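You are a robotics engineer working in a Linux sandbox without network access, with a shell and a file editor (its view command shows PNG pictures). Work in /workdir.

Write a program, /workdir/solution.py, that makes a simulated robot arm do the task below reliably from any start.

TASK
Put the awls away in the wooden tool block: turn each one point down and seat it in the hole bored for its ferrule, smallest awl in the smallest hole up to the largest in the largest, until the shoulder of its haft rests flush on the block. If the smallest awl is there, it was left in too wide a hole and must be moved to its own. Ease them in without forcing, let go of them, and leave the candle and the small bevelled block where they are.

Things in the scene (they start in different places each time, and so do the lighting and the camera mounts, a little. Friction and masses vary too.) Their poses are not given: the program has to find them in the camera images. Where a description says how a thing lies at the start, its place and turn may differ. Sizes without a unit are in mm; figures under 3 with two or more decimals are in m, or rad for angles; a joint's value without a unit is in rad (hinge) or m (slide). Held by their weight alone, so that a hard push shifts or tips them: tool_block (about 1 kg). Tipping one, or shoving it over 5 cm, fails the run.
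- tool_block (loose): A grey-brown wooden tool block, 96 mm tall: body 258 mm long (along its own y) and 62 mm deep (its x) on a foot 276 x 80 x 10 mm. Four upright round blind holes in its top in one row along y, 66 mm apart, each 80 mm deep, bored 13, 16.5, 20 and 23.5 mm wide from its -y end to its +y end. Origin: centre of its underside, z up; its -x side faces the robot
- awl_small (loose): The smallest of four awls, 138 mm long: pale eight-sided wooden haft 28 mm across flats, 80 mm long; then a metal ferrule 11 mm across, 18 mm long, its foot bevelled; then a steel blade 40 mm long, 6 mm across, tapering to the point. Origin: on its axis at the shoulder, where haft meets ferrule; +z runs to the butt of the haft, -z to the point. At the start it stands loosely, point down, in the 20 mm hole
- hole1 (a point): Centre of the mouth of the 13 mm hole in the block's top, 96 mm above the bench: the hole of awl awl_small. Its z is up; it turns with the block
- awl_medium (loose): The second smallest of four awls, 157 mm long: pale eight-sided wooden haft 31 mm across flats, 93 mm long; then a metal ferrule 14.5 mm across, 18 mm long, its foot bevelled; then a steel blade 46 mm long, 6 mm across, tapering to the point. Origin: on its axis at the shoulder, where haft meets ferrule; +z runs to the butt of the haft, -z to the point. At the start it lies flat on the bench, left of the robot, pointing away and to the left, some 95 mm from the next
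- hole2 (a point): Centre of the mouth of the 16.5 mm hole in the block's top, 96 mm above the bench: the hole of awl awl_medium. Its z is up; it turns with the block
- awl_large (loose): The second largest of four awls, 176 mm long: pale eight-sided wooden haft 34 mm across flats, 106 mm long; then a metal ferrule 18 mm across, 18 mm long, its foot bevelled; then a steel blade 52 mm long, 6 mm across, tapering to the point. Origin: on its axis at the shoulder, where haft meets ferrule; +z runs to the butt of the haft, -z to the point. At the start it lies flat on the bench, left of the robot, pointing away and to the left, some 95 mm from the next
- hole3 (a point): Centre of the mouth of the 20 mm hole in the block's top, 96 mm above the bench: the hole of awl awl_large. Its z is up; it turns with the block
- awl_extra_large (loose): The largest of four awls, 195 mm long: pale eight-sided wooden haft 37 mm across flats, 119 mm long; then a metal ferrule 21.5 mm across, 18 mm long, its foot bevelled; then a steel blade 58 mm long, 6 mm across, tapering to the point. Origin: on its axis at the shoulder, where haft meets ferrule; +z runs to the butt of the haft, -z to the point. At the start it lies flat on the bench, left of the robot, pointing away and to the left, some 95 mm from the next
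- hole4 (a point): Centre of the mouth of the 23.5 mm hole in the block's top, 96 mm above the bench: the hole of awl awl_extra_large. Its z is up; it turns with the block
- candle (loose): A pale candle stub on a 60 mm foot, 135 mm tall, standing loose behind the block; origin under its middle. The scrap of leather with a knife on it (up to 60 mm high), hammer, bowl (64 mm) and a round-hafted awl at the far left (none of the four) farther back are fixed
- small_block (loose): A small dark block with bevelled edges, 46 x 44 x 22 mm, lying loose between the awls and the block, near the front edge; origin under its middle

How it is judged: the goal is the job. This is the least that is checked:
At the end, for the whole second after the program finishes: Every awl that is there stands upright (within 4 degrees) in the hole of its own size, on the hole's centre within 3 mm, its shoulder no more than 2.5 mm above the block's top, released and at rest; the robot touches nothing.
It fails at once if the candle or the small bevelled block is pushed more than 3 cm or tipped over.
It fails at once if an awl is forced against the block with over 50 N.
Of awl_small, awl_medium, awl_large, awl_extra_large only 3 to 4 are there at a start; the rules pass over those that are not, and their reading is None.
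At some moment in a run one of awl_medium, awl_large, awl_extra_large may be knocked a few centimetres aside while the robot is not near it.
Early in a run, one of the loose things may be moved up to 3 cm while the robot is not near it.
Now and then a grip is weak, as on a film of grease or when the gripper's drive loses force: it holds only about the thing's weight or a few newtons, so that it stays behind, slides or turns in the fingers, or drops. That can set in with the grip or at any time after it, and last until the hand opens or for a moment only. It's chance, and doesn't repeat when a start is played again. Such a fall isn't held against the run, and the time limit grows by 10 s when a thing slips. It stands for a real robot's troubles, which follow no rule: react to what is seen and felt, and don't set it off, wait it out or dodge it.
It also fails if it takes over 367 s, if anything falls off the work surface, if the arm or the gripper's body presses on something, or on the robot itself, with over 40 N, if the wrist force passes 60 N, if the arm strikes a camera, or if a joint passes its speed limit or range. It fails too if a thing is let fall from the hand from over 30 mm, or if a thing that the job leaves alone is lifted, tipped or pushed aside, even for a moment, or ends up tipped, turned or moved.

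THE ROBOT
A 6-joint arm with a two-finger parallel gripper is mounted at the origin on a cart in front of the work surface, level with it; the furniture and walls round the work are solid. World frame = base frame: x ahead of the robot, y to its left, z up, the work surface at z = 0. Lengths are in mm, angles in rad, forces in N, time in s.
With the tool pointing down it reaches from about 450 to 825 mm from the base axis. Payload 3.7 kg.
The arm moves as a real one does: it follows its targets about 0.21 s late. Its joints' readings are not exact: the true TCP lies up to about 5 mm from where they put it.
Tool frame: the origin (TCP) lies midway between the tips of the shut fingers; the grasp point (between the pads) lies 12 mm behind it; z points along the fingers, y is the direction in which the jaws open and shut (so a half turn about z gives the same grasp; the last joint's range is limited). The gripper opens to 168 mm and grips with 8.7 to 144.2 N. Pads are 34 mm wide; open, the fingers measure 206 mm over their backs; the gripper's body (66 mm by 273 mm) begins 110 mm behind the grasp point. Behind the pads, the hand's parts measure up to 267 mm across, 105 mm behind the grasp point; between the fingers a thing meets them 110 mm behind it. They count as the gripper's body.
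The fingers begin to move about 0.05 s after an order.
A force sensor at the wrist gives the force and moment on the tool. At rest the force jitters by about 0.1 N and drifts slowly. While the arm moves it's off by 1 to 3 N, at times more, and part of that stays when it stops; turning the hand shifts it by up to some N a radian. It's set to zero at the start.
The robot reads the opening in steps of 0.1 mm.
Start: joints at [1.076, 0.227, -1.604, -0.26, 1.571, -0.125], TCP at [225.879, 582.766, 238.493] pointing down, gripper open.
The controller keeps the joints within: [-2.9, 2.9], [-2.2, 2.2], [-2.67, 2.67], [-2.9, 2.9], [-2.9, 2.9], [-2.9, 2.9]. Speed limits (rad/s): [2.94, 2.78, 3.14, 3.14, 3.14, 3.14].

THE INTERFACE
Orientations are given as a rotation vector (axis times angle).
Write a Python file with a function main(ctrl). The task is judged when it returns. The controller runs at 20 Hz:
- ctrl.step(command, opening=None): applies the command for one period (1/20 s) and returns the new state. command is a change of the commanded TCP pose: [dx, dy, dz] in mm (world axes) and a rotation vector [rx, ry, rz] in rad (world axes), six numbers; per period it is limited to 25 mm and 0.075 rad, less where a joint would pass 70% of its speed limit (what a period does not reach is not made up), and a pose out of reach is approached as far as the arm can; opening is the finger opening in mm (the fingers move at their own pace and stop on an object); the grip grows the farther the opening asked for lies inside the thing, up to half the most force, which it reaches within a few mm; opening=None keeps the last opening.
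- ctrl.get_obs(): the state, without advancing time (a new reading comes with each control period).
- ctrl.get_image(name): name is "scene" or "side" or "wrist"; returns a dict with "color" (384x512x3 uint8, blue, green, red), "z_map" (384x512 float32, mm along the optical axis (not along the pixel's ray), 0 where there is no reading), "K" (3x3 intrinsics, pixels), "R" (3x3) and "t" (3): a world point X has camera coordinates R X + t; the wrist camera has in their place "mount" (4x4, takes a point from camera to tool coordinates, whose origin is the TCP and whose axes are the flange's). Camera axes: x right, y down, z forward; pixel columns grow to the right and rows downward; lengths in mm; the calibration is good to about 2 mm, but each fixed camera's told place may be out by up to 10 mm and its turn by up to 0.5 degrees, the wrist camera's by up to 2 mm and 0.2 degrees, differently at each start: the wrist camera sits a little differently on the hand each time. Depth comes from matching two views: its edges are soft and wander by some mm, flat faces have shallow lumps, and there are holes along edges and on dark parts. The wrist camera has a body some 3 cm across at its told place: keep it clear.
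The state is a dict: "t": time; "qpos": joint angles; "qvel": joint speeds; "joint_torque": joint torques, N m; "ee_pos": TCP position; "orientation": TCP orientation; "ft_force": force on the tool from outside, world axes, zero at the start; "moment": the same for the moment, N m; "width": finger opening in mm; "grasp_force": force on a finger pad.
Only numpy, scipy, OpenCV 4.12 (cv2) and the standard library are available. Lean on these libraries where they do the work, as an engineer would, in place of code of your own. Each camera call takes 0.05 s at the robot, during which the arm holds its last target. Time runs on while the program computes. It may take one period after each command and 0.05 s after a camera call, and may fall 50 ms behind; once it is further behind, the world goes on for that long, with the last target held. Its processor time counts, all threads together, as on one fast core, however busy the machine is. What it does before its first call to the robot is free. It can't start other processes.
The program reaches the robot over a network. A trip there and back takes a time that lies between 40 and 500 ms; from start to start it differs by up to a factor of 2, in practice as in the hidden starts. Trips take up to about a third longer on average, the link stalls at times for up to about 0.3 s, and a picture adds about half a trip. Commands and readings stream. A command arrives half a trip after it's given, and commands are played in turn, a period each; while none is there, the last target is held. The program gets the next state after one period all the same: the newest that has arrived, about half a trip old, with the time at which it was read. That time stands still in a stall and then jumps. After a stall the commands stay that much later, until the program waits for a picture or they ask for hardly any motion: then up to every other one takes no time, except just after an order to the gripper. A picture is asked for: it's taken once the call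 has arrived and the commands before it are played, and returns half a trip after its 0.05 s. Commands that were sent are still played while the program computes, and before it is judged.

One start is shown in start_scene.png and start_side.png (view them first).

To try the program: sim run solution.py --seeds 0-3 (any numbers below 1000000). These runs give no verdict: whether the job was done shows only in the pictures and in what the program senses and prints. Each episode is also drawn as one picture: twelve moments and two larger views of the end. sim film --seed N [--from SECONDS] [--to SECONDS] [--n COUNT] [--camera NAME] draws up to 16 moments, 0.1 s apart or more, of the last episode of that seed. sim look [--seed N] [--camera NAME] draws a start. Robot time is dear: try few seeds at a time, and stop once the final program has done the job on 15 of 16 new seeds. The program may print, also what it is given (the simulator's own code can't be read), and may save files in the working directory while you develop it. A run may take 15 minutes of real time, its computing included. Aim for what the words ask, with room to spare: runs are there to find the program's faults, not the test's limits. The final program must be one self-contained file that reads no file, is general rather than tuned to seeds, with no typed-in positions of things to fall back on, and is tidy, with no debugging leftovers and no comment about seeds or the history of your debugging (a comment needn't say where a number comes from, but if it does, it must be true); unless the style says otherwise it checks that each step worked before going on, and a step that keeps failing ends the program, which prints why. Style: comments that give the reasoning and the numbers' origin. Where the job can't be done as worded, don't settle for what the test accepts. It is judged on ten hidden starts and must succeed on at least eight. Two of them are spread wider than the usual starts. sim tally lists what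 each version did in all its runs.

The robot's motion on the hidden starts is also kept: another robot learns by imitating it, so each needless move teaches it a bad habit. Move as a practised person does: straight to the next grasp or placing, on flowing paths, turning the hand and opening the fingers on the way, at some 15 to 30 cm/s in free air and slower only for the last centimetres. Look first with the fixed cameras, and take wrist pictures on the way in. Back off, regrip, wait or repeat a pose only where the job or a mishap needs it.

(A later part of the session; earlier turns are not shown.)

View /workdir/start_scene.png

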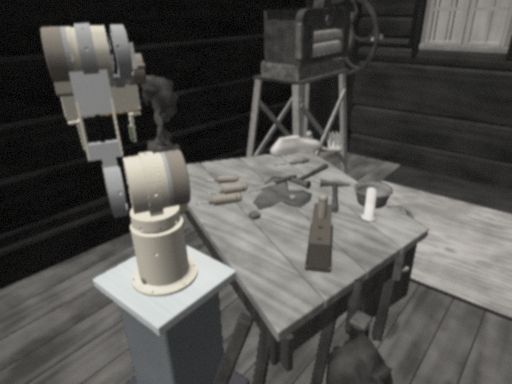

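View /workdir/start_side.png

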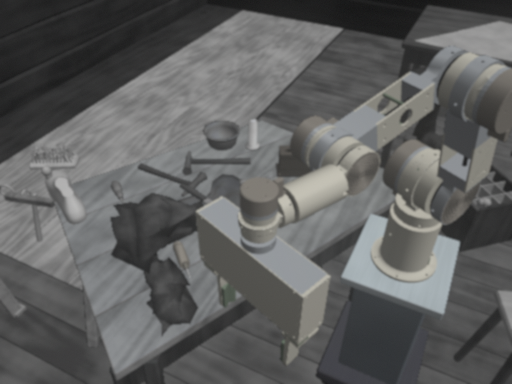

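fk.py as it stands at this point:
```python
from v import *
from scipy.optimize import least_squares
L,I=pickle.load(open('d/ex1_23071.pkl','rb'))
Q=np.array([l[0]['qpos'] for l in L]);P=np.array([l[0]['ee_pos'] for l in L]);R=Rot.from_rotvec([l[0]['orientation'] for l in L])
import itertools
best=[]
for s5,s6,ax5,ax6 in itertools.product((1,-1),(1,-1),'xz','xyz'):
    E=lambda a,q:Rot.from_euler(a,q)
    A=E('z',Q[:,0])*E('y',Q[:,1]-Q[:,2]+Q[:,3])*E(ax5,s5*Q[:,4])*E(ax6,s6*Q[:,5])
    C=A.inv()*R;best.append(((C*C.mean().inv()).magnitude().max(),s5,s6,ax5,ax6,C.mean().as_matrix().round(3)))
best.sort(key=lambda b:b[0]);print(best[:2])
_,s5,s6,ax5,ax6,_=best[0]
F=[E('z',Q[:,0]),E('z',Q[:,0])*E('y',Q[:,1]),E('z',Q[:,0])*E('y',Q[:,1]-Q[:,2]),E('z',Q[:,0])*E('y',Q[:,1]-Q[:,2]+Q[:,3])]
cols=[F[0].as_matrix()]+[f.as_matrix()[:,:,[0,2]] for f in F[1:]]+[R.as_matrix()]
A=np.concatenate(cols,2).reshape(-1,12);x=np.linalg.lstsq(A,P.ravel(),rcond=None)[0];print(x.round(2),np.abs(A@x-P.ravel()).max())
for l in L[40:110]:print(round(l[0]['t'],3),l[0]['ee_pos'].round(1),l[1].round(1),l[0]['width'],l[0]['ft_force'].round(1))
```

```bash
cd /workdir; mkdir -p src; cat > src/1_head.py <<'E'
"""Put the awls away in the tool block.

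An awl is gripped obliquely, at about 55 degrees to the fingers.  The hand then leans 35
degrees to pick it off the bench and 55 degrees the other way to hold it point down, and
in that pose the wrist camera sees point and hole in one picture, so that the errors of
the joint readings and of the camera mount cancel.  The wrist force guides the ferrule in.

Lengths are in mm, angles in rad.  A hand pose is (x, y, z, yaw, tilt, roll): the tool's
x axis heads along yaw, and a positive tilt swings the fingertips towards that heading.
"""
from dataclasses import dataclass, replace

import cv2
import numpy as np
from scipy.ndimage import convolve1d
from scipy.optimize import least_squares
from scipy.spatial.transform import Rotation

cv2.setNumThreads(1)
UP = np.array([0.0, 0.0, 1.0])
PERIOD = 0.05

# Sizes from the task description, smallest awl first.
NAMES = ("small", "medium", "large", "extra large")
HAFT_WIDTH = (28.0, 31.0, 34.0, 37.0)
HAFT_LENGTH = (80.0, 93.0, 106.0, 119.0)
FERRULE_WIDTH = (11.0, 14.5, 18.0, 21.5)
FERRULE_LENGTH = 18.0
BLADE_LENGTH = (40.0, 46.0, 52.0, 58.0)
HOLE_WIDTH = (13.0, 16.5, 20.0, 23.5)
HOLE_ALONG = (-99.0, -33.0, 33.0, 99.0)
BLOCK_LENGTH, BLOCK_DEPTH, BLOCK_HEIGHT = 258.0, 62.0, 96.0
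MAX_OPENING = 168.0
JOINT_RANGE = np.array([2.9, 2.2, 2.67, 2.9, 2.9, 2.9])
JOINT_SPEED = np.array([2.94, 2.78, 3.14, 3.14, 3.14, 3.14])

# Link lengths, fitted to logged joint angles and TCP poses.
SHOULDER_HEIGHT, SIDE_OFFSET = 309.58, 78.0
UPPER_ARM, FOREARM, WRIST_LINK, TOOL_LENGTH = 334.6, 325.74, 230.16, 313.39


class Setback(Exception):
    """A step did not work; looking again and retrying may."""


class Failure(Exception):
    """The job cannot be finished."""


# ---------------------------------------------------------------- geometry

def unit(v):
    return v / np.linalg.norm(v)


def heading(yaw):
    return np.array([np.cos(yaw), np.sin(yaw), 0.0])


def wrap(angle, near=0.0):
    return (angle - near + np.pi) % (2 * np.pi) - np.pi + near


def rotation(pose):
    """Tool rotation of one pose or of an array of poses."""
    return Rotation.from_euler("ZYX", pose[..., 3:] * [1, -1, 1] + [0, 0, np.pi])


def make_pose(position, turn, near_yaw):
    yaw, pitch, roll = turn.as_euler("ZYX")
    return np.r_[position, wrap(yaw, near_yaw), -pitch, wrap(roll - np.pi)]


def shifted(pose, offset):
    return pose + np.r_[offset, 0.0, 0.0, 0.0]


def backed_off(pose, distance):
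    """The pose drawn back along the fingers."""
    return shifted(pose, -distance * rotation(pose).apply(UP))


def to_tool(pose, points):
    return (points - pose[:3]) @ rotation(pose).as_matrix()


def thinned(points, most):
    return points[::len(points) // most + 1]


def voxels(points, cell, least=1):
    """One point for each cell of a grid that holds at least `least` points."""
    keys = (np.floor(points / cell).astype(np.int64) + 2048) @ [1, 4096, 4096 ** 2]
    _, first, count = np.unique(keys, return_index=True, return_counts=True)
    return points[first[count >= least]]


@dataclass
class Awl:
    size: int
    shoulder: np.ndarray
    axis: np.ndarray  # unit vector from the shoulder towards the point

    @property
    def radius(self):
        return 0.514 * HAFT_WIDTH[self.size]  # mean radius of an octagon

    @property
    def reach(self):
        """Distance from the shoulder to the point."""
        return FERRULE_LENGTH + BLADE_LENGTH[self.size]

    @property
    def middle(self):
        return self.at(-HAFT_LENGTH[self.size] / 2)

    def at(self, along):
        return self.shoulder + np.multiply.outer(along, self.axis)

    def coordinates(self, points):
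        """Distances of points along the axis and from it."""
        along = (points - self.shoulder) @ self.axis
        return along, np.linalg.norm(points - self.at(along), axis=-1)

    def covers(self, points, margin):
        along, off = self.coordinates(points)
        return ((along > -HAFT_LENGTH[self.size] - margin) & (along < self.reach + margin)
                & (off < self.radius + margin))

    def balls(self):
        """The awl as rows of (x, y, z, radius)."""
        haft = np.linspace(self.radius * 0.6 - HAFT_LENGTH[self.size], -self.radius * 0.6, 9)
        blade = np.linspace(10, self.reach, 6)
        return np.c_[self.at(np.r_[haft, blade]), [self.radius] * 9 + [8] + [3] * 5]

    def in_tool(self, pose):
        return Awl(self.size, to_tool(pose, self.shoulder), rotation(pose).inv().apply(self.axis))

    def in_world(self, pose):
        turn = rotation(pose)
        return Awl(self.size, pose[:3] + turn.apply(self.shoulder), turn.apply(self.axis))


@dataclass
class Block:
    top: np.ndarray  # centre of the top face
    yaw: float       # heading of the row, from the smallest hole to the largest

    @property
    def frame(self):
        """Rows: across the row, along it, up."""
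        return np.array([heading(self.yaw - np.pi / 2), heading(self.yaw), UP])

    def hole(self, size):
        return self.top + HOLE_ALONG[size] * heading(self.yaw)

    def local(self, points):
        return (points - self.top) @ self.frame.T

    def covers(self, points, margin):
        p = self.local(points)
        return ((abs(p[..., 0]) < BLOCK_DEPTH / 2 + margin) & (p[..., 2] < min(margin, 8))
                & (abs(p[..., 1]) < BLOCK_LENGTH / 2 + margin))

    def surface(self):
        grid = np.meshgrid(np.linspace(-0.5, 0.5, 4) * BLOCK_DEPTH,
                           np.linspace(-0.5, 0.5, 14) * BLOCK_LENGTH, [0, -25, -50, -75])
        return self.top + np.stack(grid, -1).reshape(-1, 3) @ self.frame


# ---------------------------------------------------------------- the arm's body

def arm_shape(poses):
    """Joint angles (NaN out of reach) and the places of elbow, fourth joint and wrist."""
    turns = rotation(poses)
    wrist = poses[:, :3] - TOOL_LENGTH * turns.apply(UP)
    with np.errstate(invalid="ignore"):
        q1 = (np.arctan2(wrist[:, 1], wrist[:, 0])
              - np.arcsin(SIDE_OFFSET / np.hypot(wrist[:, 0], wrist[:, 1])))
        out = np.c_[np.cos(q1), np.sin(q1), 0 * q1]
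        side = np.cross(UP, out)
        tool = turns.as_matrix()
        fingers = tool[:, :, 2]
        q5 = np.arccos(-np.sum(fingers * side, 1))
        q6 = np.arctan2(-np.sum(tool[:, :, 0] * side, 1), -np.sum(tool[:, :, 1] * side, 1))
        pitch = np.arctan2(-fingers[:, 2], np.sum(fingers * out, 1))
        pitch = wrap(pitch, np.pi / 2)
        fourth = wrist - WRIST_LINK * (np.sin(pitch)[:, None] * out + np.outer(np.cos(pitch), UP))
        r, h = np.sum(fourth * out, 1), fourth[:, 2] - SHOULDER_HEIGHT
        bend = np.arccos((r * r + h * h - UPPER_ARM ** 2 - FOREARM ** 2) / (2 * UPPER_ARM * FOREARM))
    q2 = np.arctan2(r, h) - np.arctan2(FOREARM * np.sin(bend), UPPER_ARM + FOREARM * np.cos(bend))
    elbow = (UPPER_ARM * np.sin(q2)[:, None] * out + SIDE_OFFSET * side
             + np.outer(SHOULDER_HEIGHT + UPPER_ARM * np.cos(q2), UP))
    return np.c_[q1, q2, -bend, pitch - q2 - bend, q5, q6], elbow, fourth, wrist


def feasible(poses):
    """Whether the arm can take all the poses, with some room at every limit."""
    q, _, fourth, _ = arm_shape(poses)
    beside_base = (np.hypot(fourth[:, 0], fourth[:, 1]) < 200) & (fourth[:, 2] < 440)
    return bool(np.all(abs(q) < JOINT_RANGE - 0.04)
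                and np.all(abs(np.diff(q[:, 5])) < np.pi)  # the last joint cannot wrap round
                and np.all(q[:, 2] < -0.3)                 # short of a stretched elbow
                and np.all(np.sin(q[:, 4]) > 0.25)         # and of the wrist singularity
                and np.all(fourth[:, 2] > 110) and not beside_base.any())


def hand_boxes(opening):
    """(centre, half size) in the tool frame, with y folded onto its positive side.

    Finger, gripper body, wrist camera and last joint: from the task description, the
    camera's told mount and depth pictures of the hand.
    """
    return np.array([[[0, opening / 2 + 9.5, -61], [17, 9.5, 61]],
                     [[0, 0, -186], [33, 137, 69]],
                     [[70, 0, -220], [50, 35, 20]],
                     [[0, 0, -325], [45, 45, 75]]], np.float32)


def hand_distance(local, opening):
    """Signed distance from the hand of points given in the tool frame."""
    x, y, z = (np.ascontiguousarray(local[..., i], np.float32) for i in range(3))
    best = np.inf
    for centre, half in hand_boxes(opening):
        d = [abs(v - c) - h for v, c, h in zip((x, abs(y), z), centre, half)]
        inside = np.minimum(np.maximum(np.maximum(d[0], d[1]), d[2]), 0)
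        best = np.minimum(best, np.sqrt(sum(np.maximum(v, 0) ** 2 for v in d)) + inside)
    return best


def segment_distance(points, a, b):
    share = np.clip((points - a) @ (b - a) / ((b - a) @ (b - a)), 0, 1)
    return np.linalg.norm(points - a - np.outer(share, b - a), axis=1)


def on_robot(points, pose, opening):
    """Which of a fixed camera's points belong to the robot."""
    elbow, fourth, wrist = (p[0] for p in arm_shape(pose[None])[1:])
    links = ((-400 * UP, SHOULDER_HEIGHT * UP, 190), (SHOULDER_HEIGHT * UP, elbow, 210),
             (elbow, fourth, 160), (fourth, wrist, 90))
    hit = hand_distance(to_tool(pose, points), opening) < 35
    for a, b, radius in links:
        hit |= segment_distance(points, a, b) < radius
    return hit


def clearance(poses, opening, obstacles, held=None):
    """Least room left between the obstacles (rows of x, y, z, radius) and hand or load."""
    _, _, fourth, wrist = arm_shape(poses)
    room = np.inf
    for pose, turn, joint, top in zip(poses, rotation(poses).as_matrix(), fourth, wrist):
        boxes = hand_boxes(opening)[1:]
        lowest = pose[2] + boxes[:, 0] @ turn[2] - boxes[:, 1] @ abs(turn[2])
        room = min(room, lowest.min() - 15)
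        near = obstacles[np.linalg.norm(obstacles[:, :3] - (pose[:3] + top) / 2, axis=1) < 400]
        if not len(near):
            continue
        local = (near[:, :3] - pose[:3]) @ turn
        gap = np.minimum(hand_distance(local, opening), segment_distance(near[:, :3], joint, top) - 70)
        if held:
            for end, radius in ((-HAFT_LENGTH[held.size] + 10, held.radius), (held.reach, 6)):
                gap = np.minimum(gap, segment_distance(local, held.shoulder, held.at(end)) - radius)
        room = min(room, (gap - near[:, 3]).min())
    return room


E
cat > src/2_see.py <<'E'
# ---------------------------------------------------------------- seeing

class View:
    """A picture with its pixels placed in the world; `pose` is the hand's."""

    def __init__(self, image, pose, opening):
        self.pose, self.opening = pose, opening
        self.K, self.depth = image["K"], image["z_map"]
        self.on_wrist = "mount" in image
        if self.on_wrist:
            turn = rotation(pose).as_matrix()
            self.turn = turn @ image["mount"][:3, :3]
            self.eye = pose[:3] + turn @ image["mount"][:3, 3]
        else:
            self.turn, self.eye = image["R"].T, -image["t"] @ image["R"]
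        v, u = np.indices(self.depth.shape, np.float32)
        lift = (self.turn @ np.linalg.inv(self.K)).astype(np.float32)
        self.points = cv2.transform(cv2.merge([u * self.depth, v * self.depth, self.depth]),
                                    np.c_[lift, self.eye])
        self.valid = self.depth > 0
        self.colour = cv2.GaussianBlur(image["color"].astype(np.float32), (0, 0), 0.8)
        self.grey = cv2.cvtColor(self.colour, cv2.COLOR_BGR2GRAY)

        # Hafts and block are the only brownish things on a grey bench, whatever the light.
        height = self.points[..., 2]
        bench = self.valid & (abs(height) < 15)
        if bench.sum() < 500:
            bench = self.valid
        self.warmth = (self.colour[..., 2] - self.colour[..., 0]) / (self.grey + 5)
        self.warmth -= np.median(thinned(self.warmth[bench], 3000))
        self.bench_points = thinned(self.points[bench], 6000)

    def bench_level(self, place):
        """The bench's height near a place, as this camera sees it."""
        distance = np.linalg.norm(self.bench_points[:, :2] - place[:2], axis=1)
        return float(np.median(self.bench_points[np.argsort(distance)[:600], 2]))

    def project(self, points):
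        """Pixels and depths of world points."""
        p = (points - self.eye) @ self.turn @ self.K.T
        return (p[..., :2] / np.maximum(p[..., 2:], 1)).astype(np.float32), p[..., 2]

    def sample(self, picture, grid, mode=cv2.INTER_LINEAR):
        """A picture's values at a 2-D grid of world points; 0 outside the picture."""
        return cv2.remap(picture, self.project(grid)[0], None, mode)

    def smooth(self):
        """Pixels away from depth edges, where readings float between two surfaces."""
        step = cv2.morphologyEx(self.depth, cv2.MORPH_GRADIENT, np.ones((3, 3)))
        return self.valid & (step < 0.02 * self.depth)

    def robot(self, mask):
        """The pixels of a mask that show the robot."""
        points, hit = self.points[mask], np.zeros_like(mask)
        if self.on_wrist:
            hit[mask] = hand_distance(to_tool(self.pose, points), self.opening) < 8
        else:
            hit[mask] = on_robot(points, self.pose, self.opening)
        return hit

    def over_bench(self, low, high):
        x, y, z = cv2.split(self.points)
        return self.valid & (z > low) & (z < high) & (np.hypot(x, y) < 1000) & (x > 100)

    def wood(self, mask):
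        """The warmth halfway between the bench and the wooden things within a mask."""
        warm = self.warmth[mask & (self.warmth > 0.035)]
        return max(0.035, 0.6 * np.percentile(warm, 80)) if len(warm) > 20 else 0.035


def blobs(mask, least):
    """The connected parts of a mask with at least so many pixels, largest first."""
    _, labels, stats, _ = cv2.connectedComponentsWithStats(mask.astype(np.uint8))
    area = stats[1:, cv2.CC_STAT_AREA]
    return [labels == i + 1 for i in np.argsort(-area) if area[i] >= least]


def plane_grid(origin, down, right, rows, columns):
    return origin + np.multiply.outer(rows, down)[:, None] + np.multiply.outer(columns, right)


def find_block(view):
    """The block's rough pose in a fixed camera's picture."""
    mask = view.over_bench(50, 115) & (view.warmth > 0.035)
    mask &= ~view.robot(mask)
    mask &= view.warmth > view.wood(mask)
    for blob in blobs(mask, 100):
        points = view.points[blob & view.smooth()]
        if len(points) < 60:
            continue
        points = points[points[:, 2] > np.percentile(points[:, 2], 75) - 12]
        centre = points.mean(0)
        spread, directions = np.linalg.eigh(np.cov(points[:, :2].T))
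        if 45 < np.sqrt(spread[1]) < 110:  # an evenly seen 258 mm top gives 74
            # The block's -x side faces the robot, so its +y end lies anticlockwise.
            row = directions[:, 1] * np.sign(np.cross(centre, np.r_[directions[:, 1], 0])[2])
            rough = Block(np.r_[centre[:2], BLOCK_HEIGHT + view.bench_level(centre)],
                          np.arctan2(row[1], row[0]))
            return fit_block(view, rough)
    raise Setback("the tool block is not to be seen")


def fit_block(view, block):
    """Fit the top face's rectangle, allowing for a shove since the block was last seen."""
    tolerance = 0.008 * np.linalg.norm(block.top - view.eye) + 1.5  # depth noise grows with range
    points = thinned(view.points[view.valid & (abs(view.points[..., 2] - block.top[2]) < 14)], 5000)
    local = block.local(points)
    heights = points[(abs(local[:, 0]) < 60) & (abs(local[:, 1]) < 160), 2]
    if len(heights) < 100:
        raise Setback("the block's top is not in view")
    count, edges = np.histogram(heights, 14)
    level = np.median(heights[abs(heights - edges[count.argmax():][:2].mean()) < tolerance])

    # +1 where a ray ends on the top's plane, -1 where it passes through, 0 where it is blocked.
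    above = view.points[..., 2] - level
    vote = np.float32(view.valid) * ((abs(above) < tolerance) * np.float32(1) - (above < -2 * tolerance))
    rows, columns = np.arange(-180, 181, 2.0), np.arange(-80, 81, 2.0)
    box = (int(BLOCK_DEPTH / 2), int(BLOCK_LENGTH / 2))
    best, centre = -np.inf, np.r_[block.top[:2], level]
    for steps in (np.arange(-16, 17, 4.0), np.arange(-3, 3.1, 1.0)):
        for yaw in block.yaw + np.radians(steps):
            grid = plane_grid(centre, heading(yaw), heading(yaw - np.pi / 2), rows, columns)
            score = cv2.boxFilter(view.sample(vote, grid), -1, box, normalize=False)
            score -= 0.004 * (rows[:, None] ** 2 + columns ** 2)  # an unseen end stays put
            _, peak, _, (j, i) = cv2.minMaxLoc(score)
            if peak > best:
                best, block = peak, Block(grid[i, j], yaw)
    if best < 400:  # a tenth of the top
        raise Setback("the block's top is not in view")
    return block


def find_hole(view, block, size):
    """Centre of a hole's mouth from its rim in a wrist picture, or None if it is hidden."""
    centre, radius = block.hole(size), HOLE_WIDTH[size] / 2
    near = view.points[view.valid & (abs(view.points[..., 2] - centre[2]) < 2.5)]
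    distance = np.linalg.norm(near - centre, axis=1)
    near = near[(distance > radius + 6) & (distance < 60) & (abs(block.local(near)[:, 0]) < 24)]
    if len(near) < 200:
        return None
    centre[2] = np.median(near[:, 2])

    # Seen square on, the mouth is a disc of known size on an evenly lit top.
    cell = 0.25
    ticks = np.arange(-radius - 9, radius + 9, cell)
    grid = plane_grid(centre, block.frame[1], block.frame[0], ticks, ticks)
    flat = view.sample(np.log(view.grey + 5), grid)
    gx, gy = (cv2.Sobel(flat, -1, *order) for order in ((1, 0), (0, 1)))
    angles = np.linspace(0, 2 * np.pi, 48, endpoint=False)
    reach = int(8 / cell)
    score = np.zeros((2 * reach + 1,) * 2, np.float32)
    for c, s in zip(np.cos(angles), np.sin(angles)):
        rim = ((radius * c - ticks[0]) / cell, (radius * s - ticks[0]) / cell)
        rise = c * cv2.getRectSubPix(gx, score.shape, rim) + s * cv2.getRectSubPix(gy, score.shape, rim)
        score += np.sqrt(np.maximum(rise, 0)) / len(angles)
    _, peak, _, (j, i) = cv2.minMaxLoc(score)
    if peak < 0.2:
        return None
    return centre + cell * ((i - reach) * block.frame[1] + (j - reach) * block.frame[0])


def fit_haft(points, awl, stiffness=0.0):
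    """Lay the haft's cylinder through depth points; `stiffness` (mm/rad) holds its direction."""
    points = thinned(points, 400).astype(float)
    pivot = float(np.mean(awl.coordinates(points)[0]))
    across = np.linalg.svd(awl.axis[None])[2][1:]

    def moved(x):
        axis = unit(awl.axis + x[2:] @ across / 50)
        return Awl(awl.size, awl.at(pivot) + x[:2] @ across - pivot * axis, axis)

    def misfit(x):
        return np.r_[moved(x).coordinates(points)[1] - awl.radius, stiffness * x[2:] / 50]

    return moved(least_squares(misfit, np.zeros(4), loss="soft_l1", f_scale=0.7, max_nfev=12).x)


def match_silhouette(view, vote, rough):
    """The awl whose outline best fits the voted pixels along a rough axis, or None."""
    sight = unit(view.eye - rough.shoulder)
    across = unit(np.cross(rough.axis, sight))
    slant = abs(sight @ rough.axis) / np.linalg.norm(np.cross(sight, rough.axis))
    grid = plane_grid(rough.shoulder, rough.axis, across, np.arange(-190, 191.0), np.arange(-26, 27.0))
    strip = view.sample(vote, grid)
    along, off = np.mgrid[-135:136.0, -21:22.0]

    def cylinder(start, end, radius, end_share=1.0):
        bulge = slant * np.sqrt(np.maximum(radius ** 2 - off ** 2, 0))  # rims seen at a slant
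        return (abs(off) < radius) & (along > start - end_share * bulge) & (along < end + bulge)

    fits = []
    for size in range(4):
        awl, half = replace(rough, size=size), HAFT_LENGTH[size] / 2
        shape = np.float32(cylinder(2 - half, half, awl.radius, 0.6)  # the butt is rounded
                           | cylinder(half, half + FERRULE_LENGTH, FERRULE_WIDTH[size] / 2))
        for sign in (1, -1):
            _, score, _, (j, i) = cv2.minMaxLoc(cv2.matchTemplate(strip, shape[::sign], cv2.TM_CCORR))
            shoulder = grid[i + 135, j + 21] + sign * half * rough.axis
            fits.append((score, score / shape.sum(), sign, Awl(size, shoulder, sign * rough.axis)))
    score, share, sign, awl = max(fits, key=lambda fit: fit[0])
    reversed_score = max(fit[0] for fit in fits if fit[2] != sign)
    # Only the ferrule (200 mm^2 or more) tells the two ends apart.
    return awl if share > 0.6 and score - reversed_score > 50 else None


def find_lying(view, block, standing):
    """The awls that lie about in a wrist picture."""
    raised = view.over_bench(10, 150)
    other = view.robot(raised)
    other[raised] |= block.covers(view.points[raised], 14)
    for awl in standing:
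        other[raised] |= awl.covers(view.points[raised], 10)
    other |= view.valid & (view.points[..., 2] > 150)
    other = cv2.dilate(np.uint8(other), np.ones((7, 7))) > 0
    wood = (view.warmth > view.wood(raised & ~other)) & ~other
    vote = np.float32(wood) * 2 - 1 + other

    # Cores of hafts: well inside the outline and convex, which parts two that touch.
    depth = cv2.medianBlur(view.depth, 5)
    convex = cv2.blur(depth, (5, 5)) < cv2.blur(depth, (21, 21))
    inner = cv2.erode(np.uint8(wood), np.ones((7, 7))) > 0
    awls = []
    for core in blobs(inner & raised & convex, 250):
        points = view.points[core]
        centre = points.mean(0).astype(float)
        if any(awl.covers(centre, 5) for awl in awls):
            continue
        axis = np.linalg.eigh(np.cov(points.T))[1][:, 2]
        awl = fit_haft(points, Awl(2, centre + 14 * unit(centre - view.eye), axis))
        awl = match_silhouette(view, vote, awl)
        if awl is None:
            continue
        along = awl.coordinates(points)[0]
        points = points[(along < -6) & (along > 14 - HAFT_LENGTH[awl.size])]
        if len(points) < 100:
            continue
        awl = fit_haft(points, awl)
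        rest = view.bench_level(centre) + HAFT_WIDTH[awl.size] / 2
        if abs(awl.axis[2]) < 0.06 and abs(awl.middle[2] - rest) < 4:  # flat on the bench
            awl = Awl(awl.size, np.r_[awl.shoulder[:2], rest], unit(awl.axis * [1, 1, 0]))
        awls.append(awl)
    return awls


def find_standing(view, block, hole, size):
    """The awl of a given size that stands or leans in a hole, from a wrist picture."""
    mouth = block.hole(hole)
    mask = view.smooth() & (view.warmth > 0.03) & view.over_bench(mouth[2] + 12, mouth[2] + 150)
    points = view.points[mask & ~view.robot(mask)]
    off = np.linalg.norm(points[:, :2] - mouth[:2], axis=1)
    close = points[off < 36]
    if len(close) < 200:
        return None
    awl = Awl(size, mouth, -UP)
    for margin in (8, 4):
        awl = fit_haft(close, awl, stiffness=20)
        along, off = awl.coordinates(points)
        close = points[(off < awl.radius + margin) & (along > 14 - HAFT_LENGTH[size])]
        if len(close) < 200:
            return None
    butt = np.percentile(along[off < awl.radius + 2], 0.3)
    return replace(awl, shoulder=awl.at(butt + HAFT_LENGTH[size]))


def find_spots(view, block, standing):
    """Points of haft-coloured patches lying about, in a fixed camera's picture."""
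    wood = view.over_bench(-5, 150) & (view.warmth > 0.035)
    wood &= ~view.robot(wood)
    wood &= view.warmth > view.wood(wood)
    points = view.points[wood]
    known = block.covers(points, 30)
    for awl in standing:
        known |= awl.covers(points, 30)
    wood[wood] = ~known
    wood = cv2.morphologyEx(np.uint8(wood), cv2.MORPH_OPEN, np.ones((3, 3))) > 0
    patches = [view.points[blob] for blob in blobs(wood, 30)]
    return [p for p in patches if np.median(p[:, 2]) > view.bench_level(p[0]) + 8]


def find_clutter(view, block):
    """Points of the things that stand or hang about, other than block and awls."""
    mask = view.over_bench(12, 650) & view.smooth() & ~((view.warmth > 0.06) & (view.points[..., 2] < 50))
    points = view.points[mask & ~view.robot(mask)]
    local = block.local(points)
    points = points[(abs(local[:, 0]) > 60) | (abs(local[:, 1]) > 160)]
    return voxels(points[points[:, 2] > 30], 20, 3)


E
cat > t1.py <<'E'
import glob,pickle,time
exec(open('src/1_head.py').read()+open('src/2_see.py').read())
np.set_printoptions(precision=2,suppress=True,linewidth=150)
def V(e):
    o=e[2];return View(e[1],make_pose(o['ee_pos'],Rotation.from_rotvec(o['orientation']),1),o['width'])
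L,I=pickle.load(open('d/ex1_23071.pkl','rb'))
ps=np.array([make_pose(l[0]['ee_pos'],Rotation.from_rotvec(l[0]['orientation']),1) for l in L])
print(abs(arm_shape(ps)[0]-[l[0]['qpos'] for l in L]).max(0))
b=find_block(V(I[0]));print(b)
for k in (8,9):print(find_block(V(I[k])))
for k in (7,10,11,12):
    v=V(I[k]);t=time.time();c=fit_block(v,b);t1=time.time();print(k,c,[find_hole(v,c,s) for s in range(4)],find_standing(v,c,2,0),t1-t,time.time()-t1)
for k in (4,5,6):print(find_lying(V(I[k]),b,[]))
T=[]
for f in sorted(glob.glob('d/sv_*')):
    L,I=pickle.load(open(f,'rb'));t=time.time();s=V(I[0]);b=find_block(s);sp=find_spots(s,b,[Awl(0,b.hole(2),-UP)]);cl=np.r_[find_clutter(s,b),find_clutter(V(I[1]),b)];t1=time.time()
    v=V(I[2]);A=find_lying(v,b,[]);print(f,b.top,np.degrees(b.yaw).round(),[(p.mean(0),len(p)) for p in sp],len(cl),round(t1-t,3),round(time.time()-t1,3))
    im=I[2][1]['color'].copy()
    for a in A:
        print('   ',a);p=v.project(a.at(np.array([-HAFT_LENGTH[a.size],0,a.reach])))[0]
        for q in p:cv2.circle(im,tuple(int(round(x)) for x in q),2,(0,0,255),-1)
        cv2.putText(im,str(a.size),tuple(int(x) for x in p[:2].mean(0)),0,.6,(0,255,0))
    m=np.zeros((384,384,3),np.uint8)
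    for p,c in [(p,(0,int(min(255,80+p[2])),255-int(min(255,p[2]/2)))) for p in cl]+[(p,(255,0,0)) for p in b.surface()]:cv2.circle(m,(int(p[0]/3.5),int((750-p[1])/3.5)),1,c,-1)
    T.append(np.hstack([im,m]))
cv2.imwrite('d/v.png',np.vstack([np.hstack(T[i:i+2]) for i in range(0,len(T),2)]))
E
OMP_NUM_THREADS=1 python3 t1.py
```

View /workdir/d/v.png

```text
[0. 0. 0. 0. 0. 0.]
Block(top=array([ 473.  , -262.87,   97.89]), yaw=np.float64(0.8999565557877344))
Block(top=array([ 473.84, -264.47,   97.66]), yaw=np.float64(0.915196624460452))
Block(top=array([ 477.08, -223.14,   83.44]), yaw=np.float64(1.0184253115482849))
7 Block(top=array([ 493.27, -245.52,   99.75]), yaw=np.float64(0.9348631408276209)) [array([ 435.01, -329.91,   99.26]), array([ 473.36, -277.12,   99.72]), None, array([ 551.01, -170.68,  100.11])] Awl(size=0, shoulder=array([ 512.78, -223.44,   99.61]), axis=array([ 0.  ,  0.01, -1.  ])) 0.009115457534790039 0.019977092742919922
10 Block(top=array([ 494.88, -246.7 ,  100.34]), yaw=np.float64(0.9348631408276209)) [array([ 435.37, -331.11,   99.64]), array([ 474.11, -277.36,   99.99]), None, array([ 551.46, -171.32,  100.61])] Awl(size=0, shoulder=array([ 513.53, -224.43,  100.55]), axis=array([ 0.01,  0.01, -1.  ])) 0.009298324584960938 0.020221710205078125
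11 Block(top=array([ 496.91, -250.69,  100.3 ]), yaw=np.float64(0.934863140827621)) [array([ 434.78, -331.91,  100.19]), None, array([ 524.84, -221.28,  100.96]), None] Awl(size=0, shoulder=array([ 512.4 , -225.5 ,  101.72]), axis=array([ 0., -0., -1.])) 0.008762359619140625 0.017617464065551758
12 Block(top=array([ 494.38, -253.53,  100.3 ]), yaw=np.float64(0.9523164333475642)) [array([ 435.87, -331.87,  100.04]), array([ 473.99, -278.3 ,  100.2 ]), array([ 519.39, -229.6 ,  100.52]), array([ 551.48, -171.13,  100.63])] Awl(size=0, shoulder=array([ 445.48, -214.09,  167.83]), axis=array([-0.99,  0.16,  0.02])) 0.008774280548095703 0.02174973487854004
[Awl(size=3, shoulder=array([389.44, 299.7 ,  23.2 ]), axis=array([-0.92,  0.4 , -0.  ])), Awl(size=2, shoulder=array([621.81, 329.07,  21.77]), axis=array([-0.24,  0.97,  0.  ]))]
[Awl(size=3, shoulder=array([389.64, 299.11,  22.11]), axis=array([-0.92,  0.39,  0.  ])), Awl(size=2, shoulder=array([622.31, 330.04,  20.  ]), axis=array([-0.23,  0.97, -0.  ]))]
[Awl(size=3, shoulder=array([389.84, 299.7 ,  23.48]), axis=array([-0.92,  0.4 ,  0.  ])), Awl(size=2, shoulder=array([622.78, 331.25,  22.06]), axis=array([-0.22,  0.97,  0.  ]))]
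d/sv_285188.pkl [ 444.17 -289.24  104.19] 40.0 [(array([577.21, 285.1 ,  36.95], dtype=float32), 334), (array([479.07, 311.5 ,  35.6 ], dtype=float32), 135)] 436 0.034 0.055
    Awl(size=3, shoulder=array([568.7 , 267.39,  23.19]), axis=array([-0.58,  0.81,  0.  ]))
    Awl(size=1, shoulder=array([464.46, 339.73,  20.19]), axis=array([-0.73,  0.69, -0.  ]))
d/sv_288607.pkl [ 438.97 -247.92  102.57] 42.0 [(array([543.86, 203.88,  33.08], dtype=float32), 156), (array([588.33, 332.53,  34.74], dtype=float32), 155), (array([422.24, 181.22,  30.5 ], dtype=float32), 136)] 336 0.032 0.058
    Awl(size=3, shoulder=array([560.22, 366.14,  21.52]), axis=array([-0.84,  0.54, -0.  ]))
    Awl(size=2, shoulder=array([534.67, 246.44,  19.3 ]), axis=array([-0.6,  0.8,  0. ]))
    Awl(size=1, shoulder=array([422.57, 223.43,  16.91]), axis=array([-0.38,  0.92,  0.  ]))
d/sv_289161.pkl [ 449.71 -309.54   89.28] 52.0 [(array([498.58, 226.44,  12.4 ], dtype=float32), 156), (array([665.82, 269.46,  10.24], dtype=float32), 126)] 269 0.032 0.04
    Awl(size=2, shoulder=array([621.  , 280.03,  24.23]), axis=array([-0.91,  0.41, -0.  ]))
    Awl(size=3, shoulder=array([495.53, 274.18,  24.62]), axis=array([-0.23,  0.97,  0.  ]))
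d/sv_291930.pkl [ 490.28 -282.66   89.7 ] 53.0 [(array([522.03, 286.4 ,  18.02], dtype=float32), 401)] 357 0.031 0.056
    Awl(size=3, shoulder=array([493.12, 331.41,  24.49]), axis=array([-0.71,  0.7 , -0.  ]))
    Awl(size=2, shoulder=array([440.37, 284.74,  22.43]), axis=array([-0.82,  0.57,  0.  ]))
    Awl(size=1, shoulder=array([590.82, 349.03,  21.6 ]), axis=array([-0.58,  0.81, -0.  ]))
d/sv_299144.pkl [ 462.29 -304.68   91.41] 38.0 [(array([545.58, 312.  ,  20.98], dtype=float32), 303)] 299 0.031 0.041
    Awl(size=3, shoulder=array([487.05, 348.14,  23.08]), axis=array([-0.84,  0.54,  0.  ]))
    Awl(size=2, shoulder=array([585.06, 346.42,  22.04]), axis=array([-0.58,  0.81, -0.  ]))
d/sv_299707.pkl [ 492.88 -340.01   96.17] 46.0 [(array([456.88, 236.19,  27.41], dtype=float32), 151), (array([652.43, 291.46,  30.84], dtype=float32), 131), (array([554.89, 192.82,  26.78], dtype=float32), 93)] 301 0.031 0.055
    Awl(size=3, shoulder=array([621.18, 304.66,  23.27]), axis=array([-0.96,  0.29, -0.  ]))
    Awl(size=2, shoulder=array([449.97, 275.72,  20.67]), axis=array([-0.47,  0.88, -0.  ]))
    Awl(size=1, shoulder=array([554.09, 223.18,  19.63]), axis=array([-0.51,  0.86, -0.  ]))
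d/sv_299966.pkl [ 389.58 -227.24   91.48] 64.0 [(array([467.79, 239.49,  21.49], dtype=float32), 191), (array([605.33, 342.11,  21.39], dtype=float32), 145)] 301 0.031 0.037
    Awl(size=2, shoulder=array([436.05, 274.33,  20.45]), axis=array([-0.65,  0.76,  0.  ]))
d/sv_303337.pkl [ 517.35 -379.12   92.83] 33.0 [(array([451.17, 159.06,  20.22], dtype=float32), 146), (array([570.27, 221.65,  17.64], dtype=float32), 99)] 350 0.032 0.041
    Awl(size=2, shoulder=array([427.67, 188.37,  19.74]), axis=array([-0.83,  0.55, -0.  ]))
    Awl(size=1, shoulder=array([562.49, 261.19,  19.03]), axis=array([-0.4 ,  0.92, -0.  ]))
d/sv_304887.pkl [ 493.99 -278.2    99.11] 42.0 [(array([584.81, 270.09,  27.17], dtype=float32), 261), (array([464.24, 294.  ,  34.47], dtype=float32), 163)] 302 0.031 0.054
    Awl(size=3, shoulder=array([416.53, 344.85,  22.43]), axis=array([-0.72,  0.69, -0.  ]))
    Awl(size=2, shoulder=array([559.68, 341.07,  21.36]), axis=array([-0.71,  0.7 ,  0.  ]))
    Awl(size=1, shoulder=array([553.17, 252.3 ,  19.33]), axis=array([-0.48,  0.88,  0.  ]))
d/sv_314747.pkl [ 399.43 -164.07   94.1 ] 72.0 [(array([ 794.82, -321.66,   61.19], dtype=float32), 418), (array([604.35, 260.4 ,  20.9 ], dtype=float32), 299), (array([ 121.97, -582.14,   71.7 ], dtype=float32), 226), (array([ 661.91, -371.03,   17.55], dtype=float32), 115)] 256 0.033 0.042
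    Awl(size=3, shoulder=array([534.55, 278.6 ,  26.52]), axis=array([-0.84,  0.54, -0.  ]))
    Awl(size=1, shoulder=array([630.12, 332.78,  24.05]), axis=array([-0.52,  0.86, -0.  ]))
```

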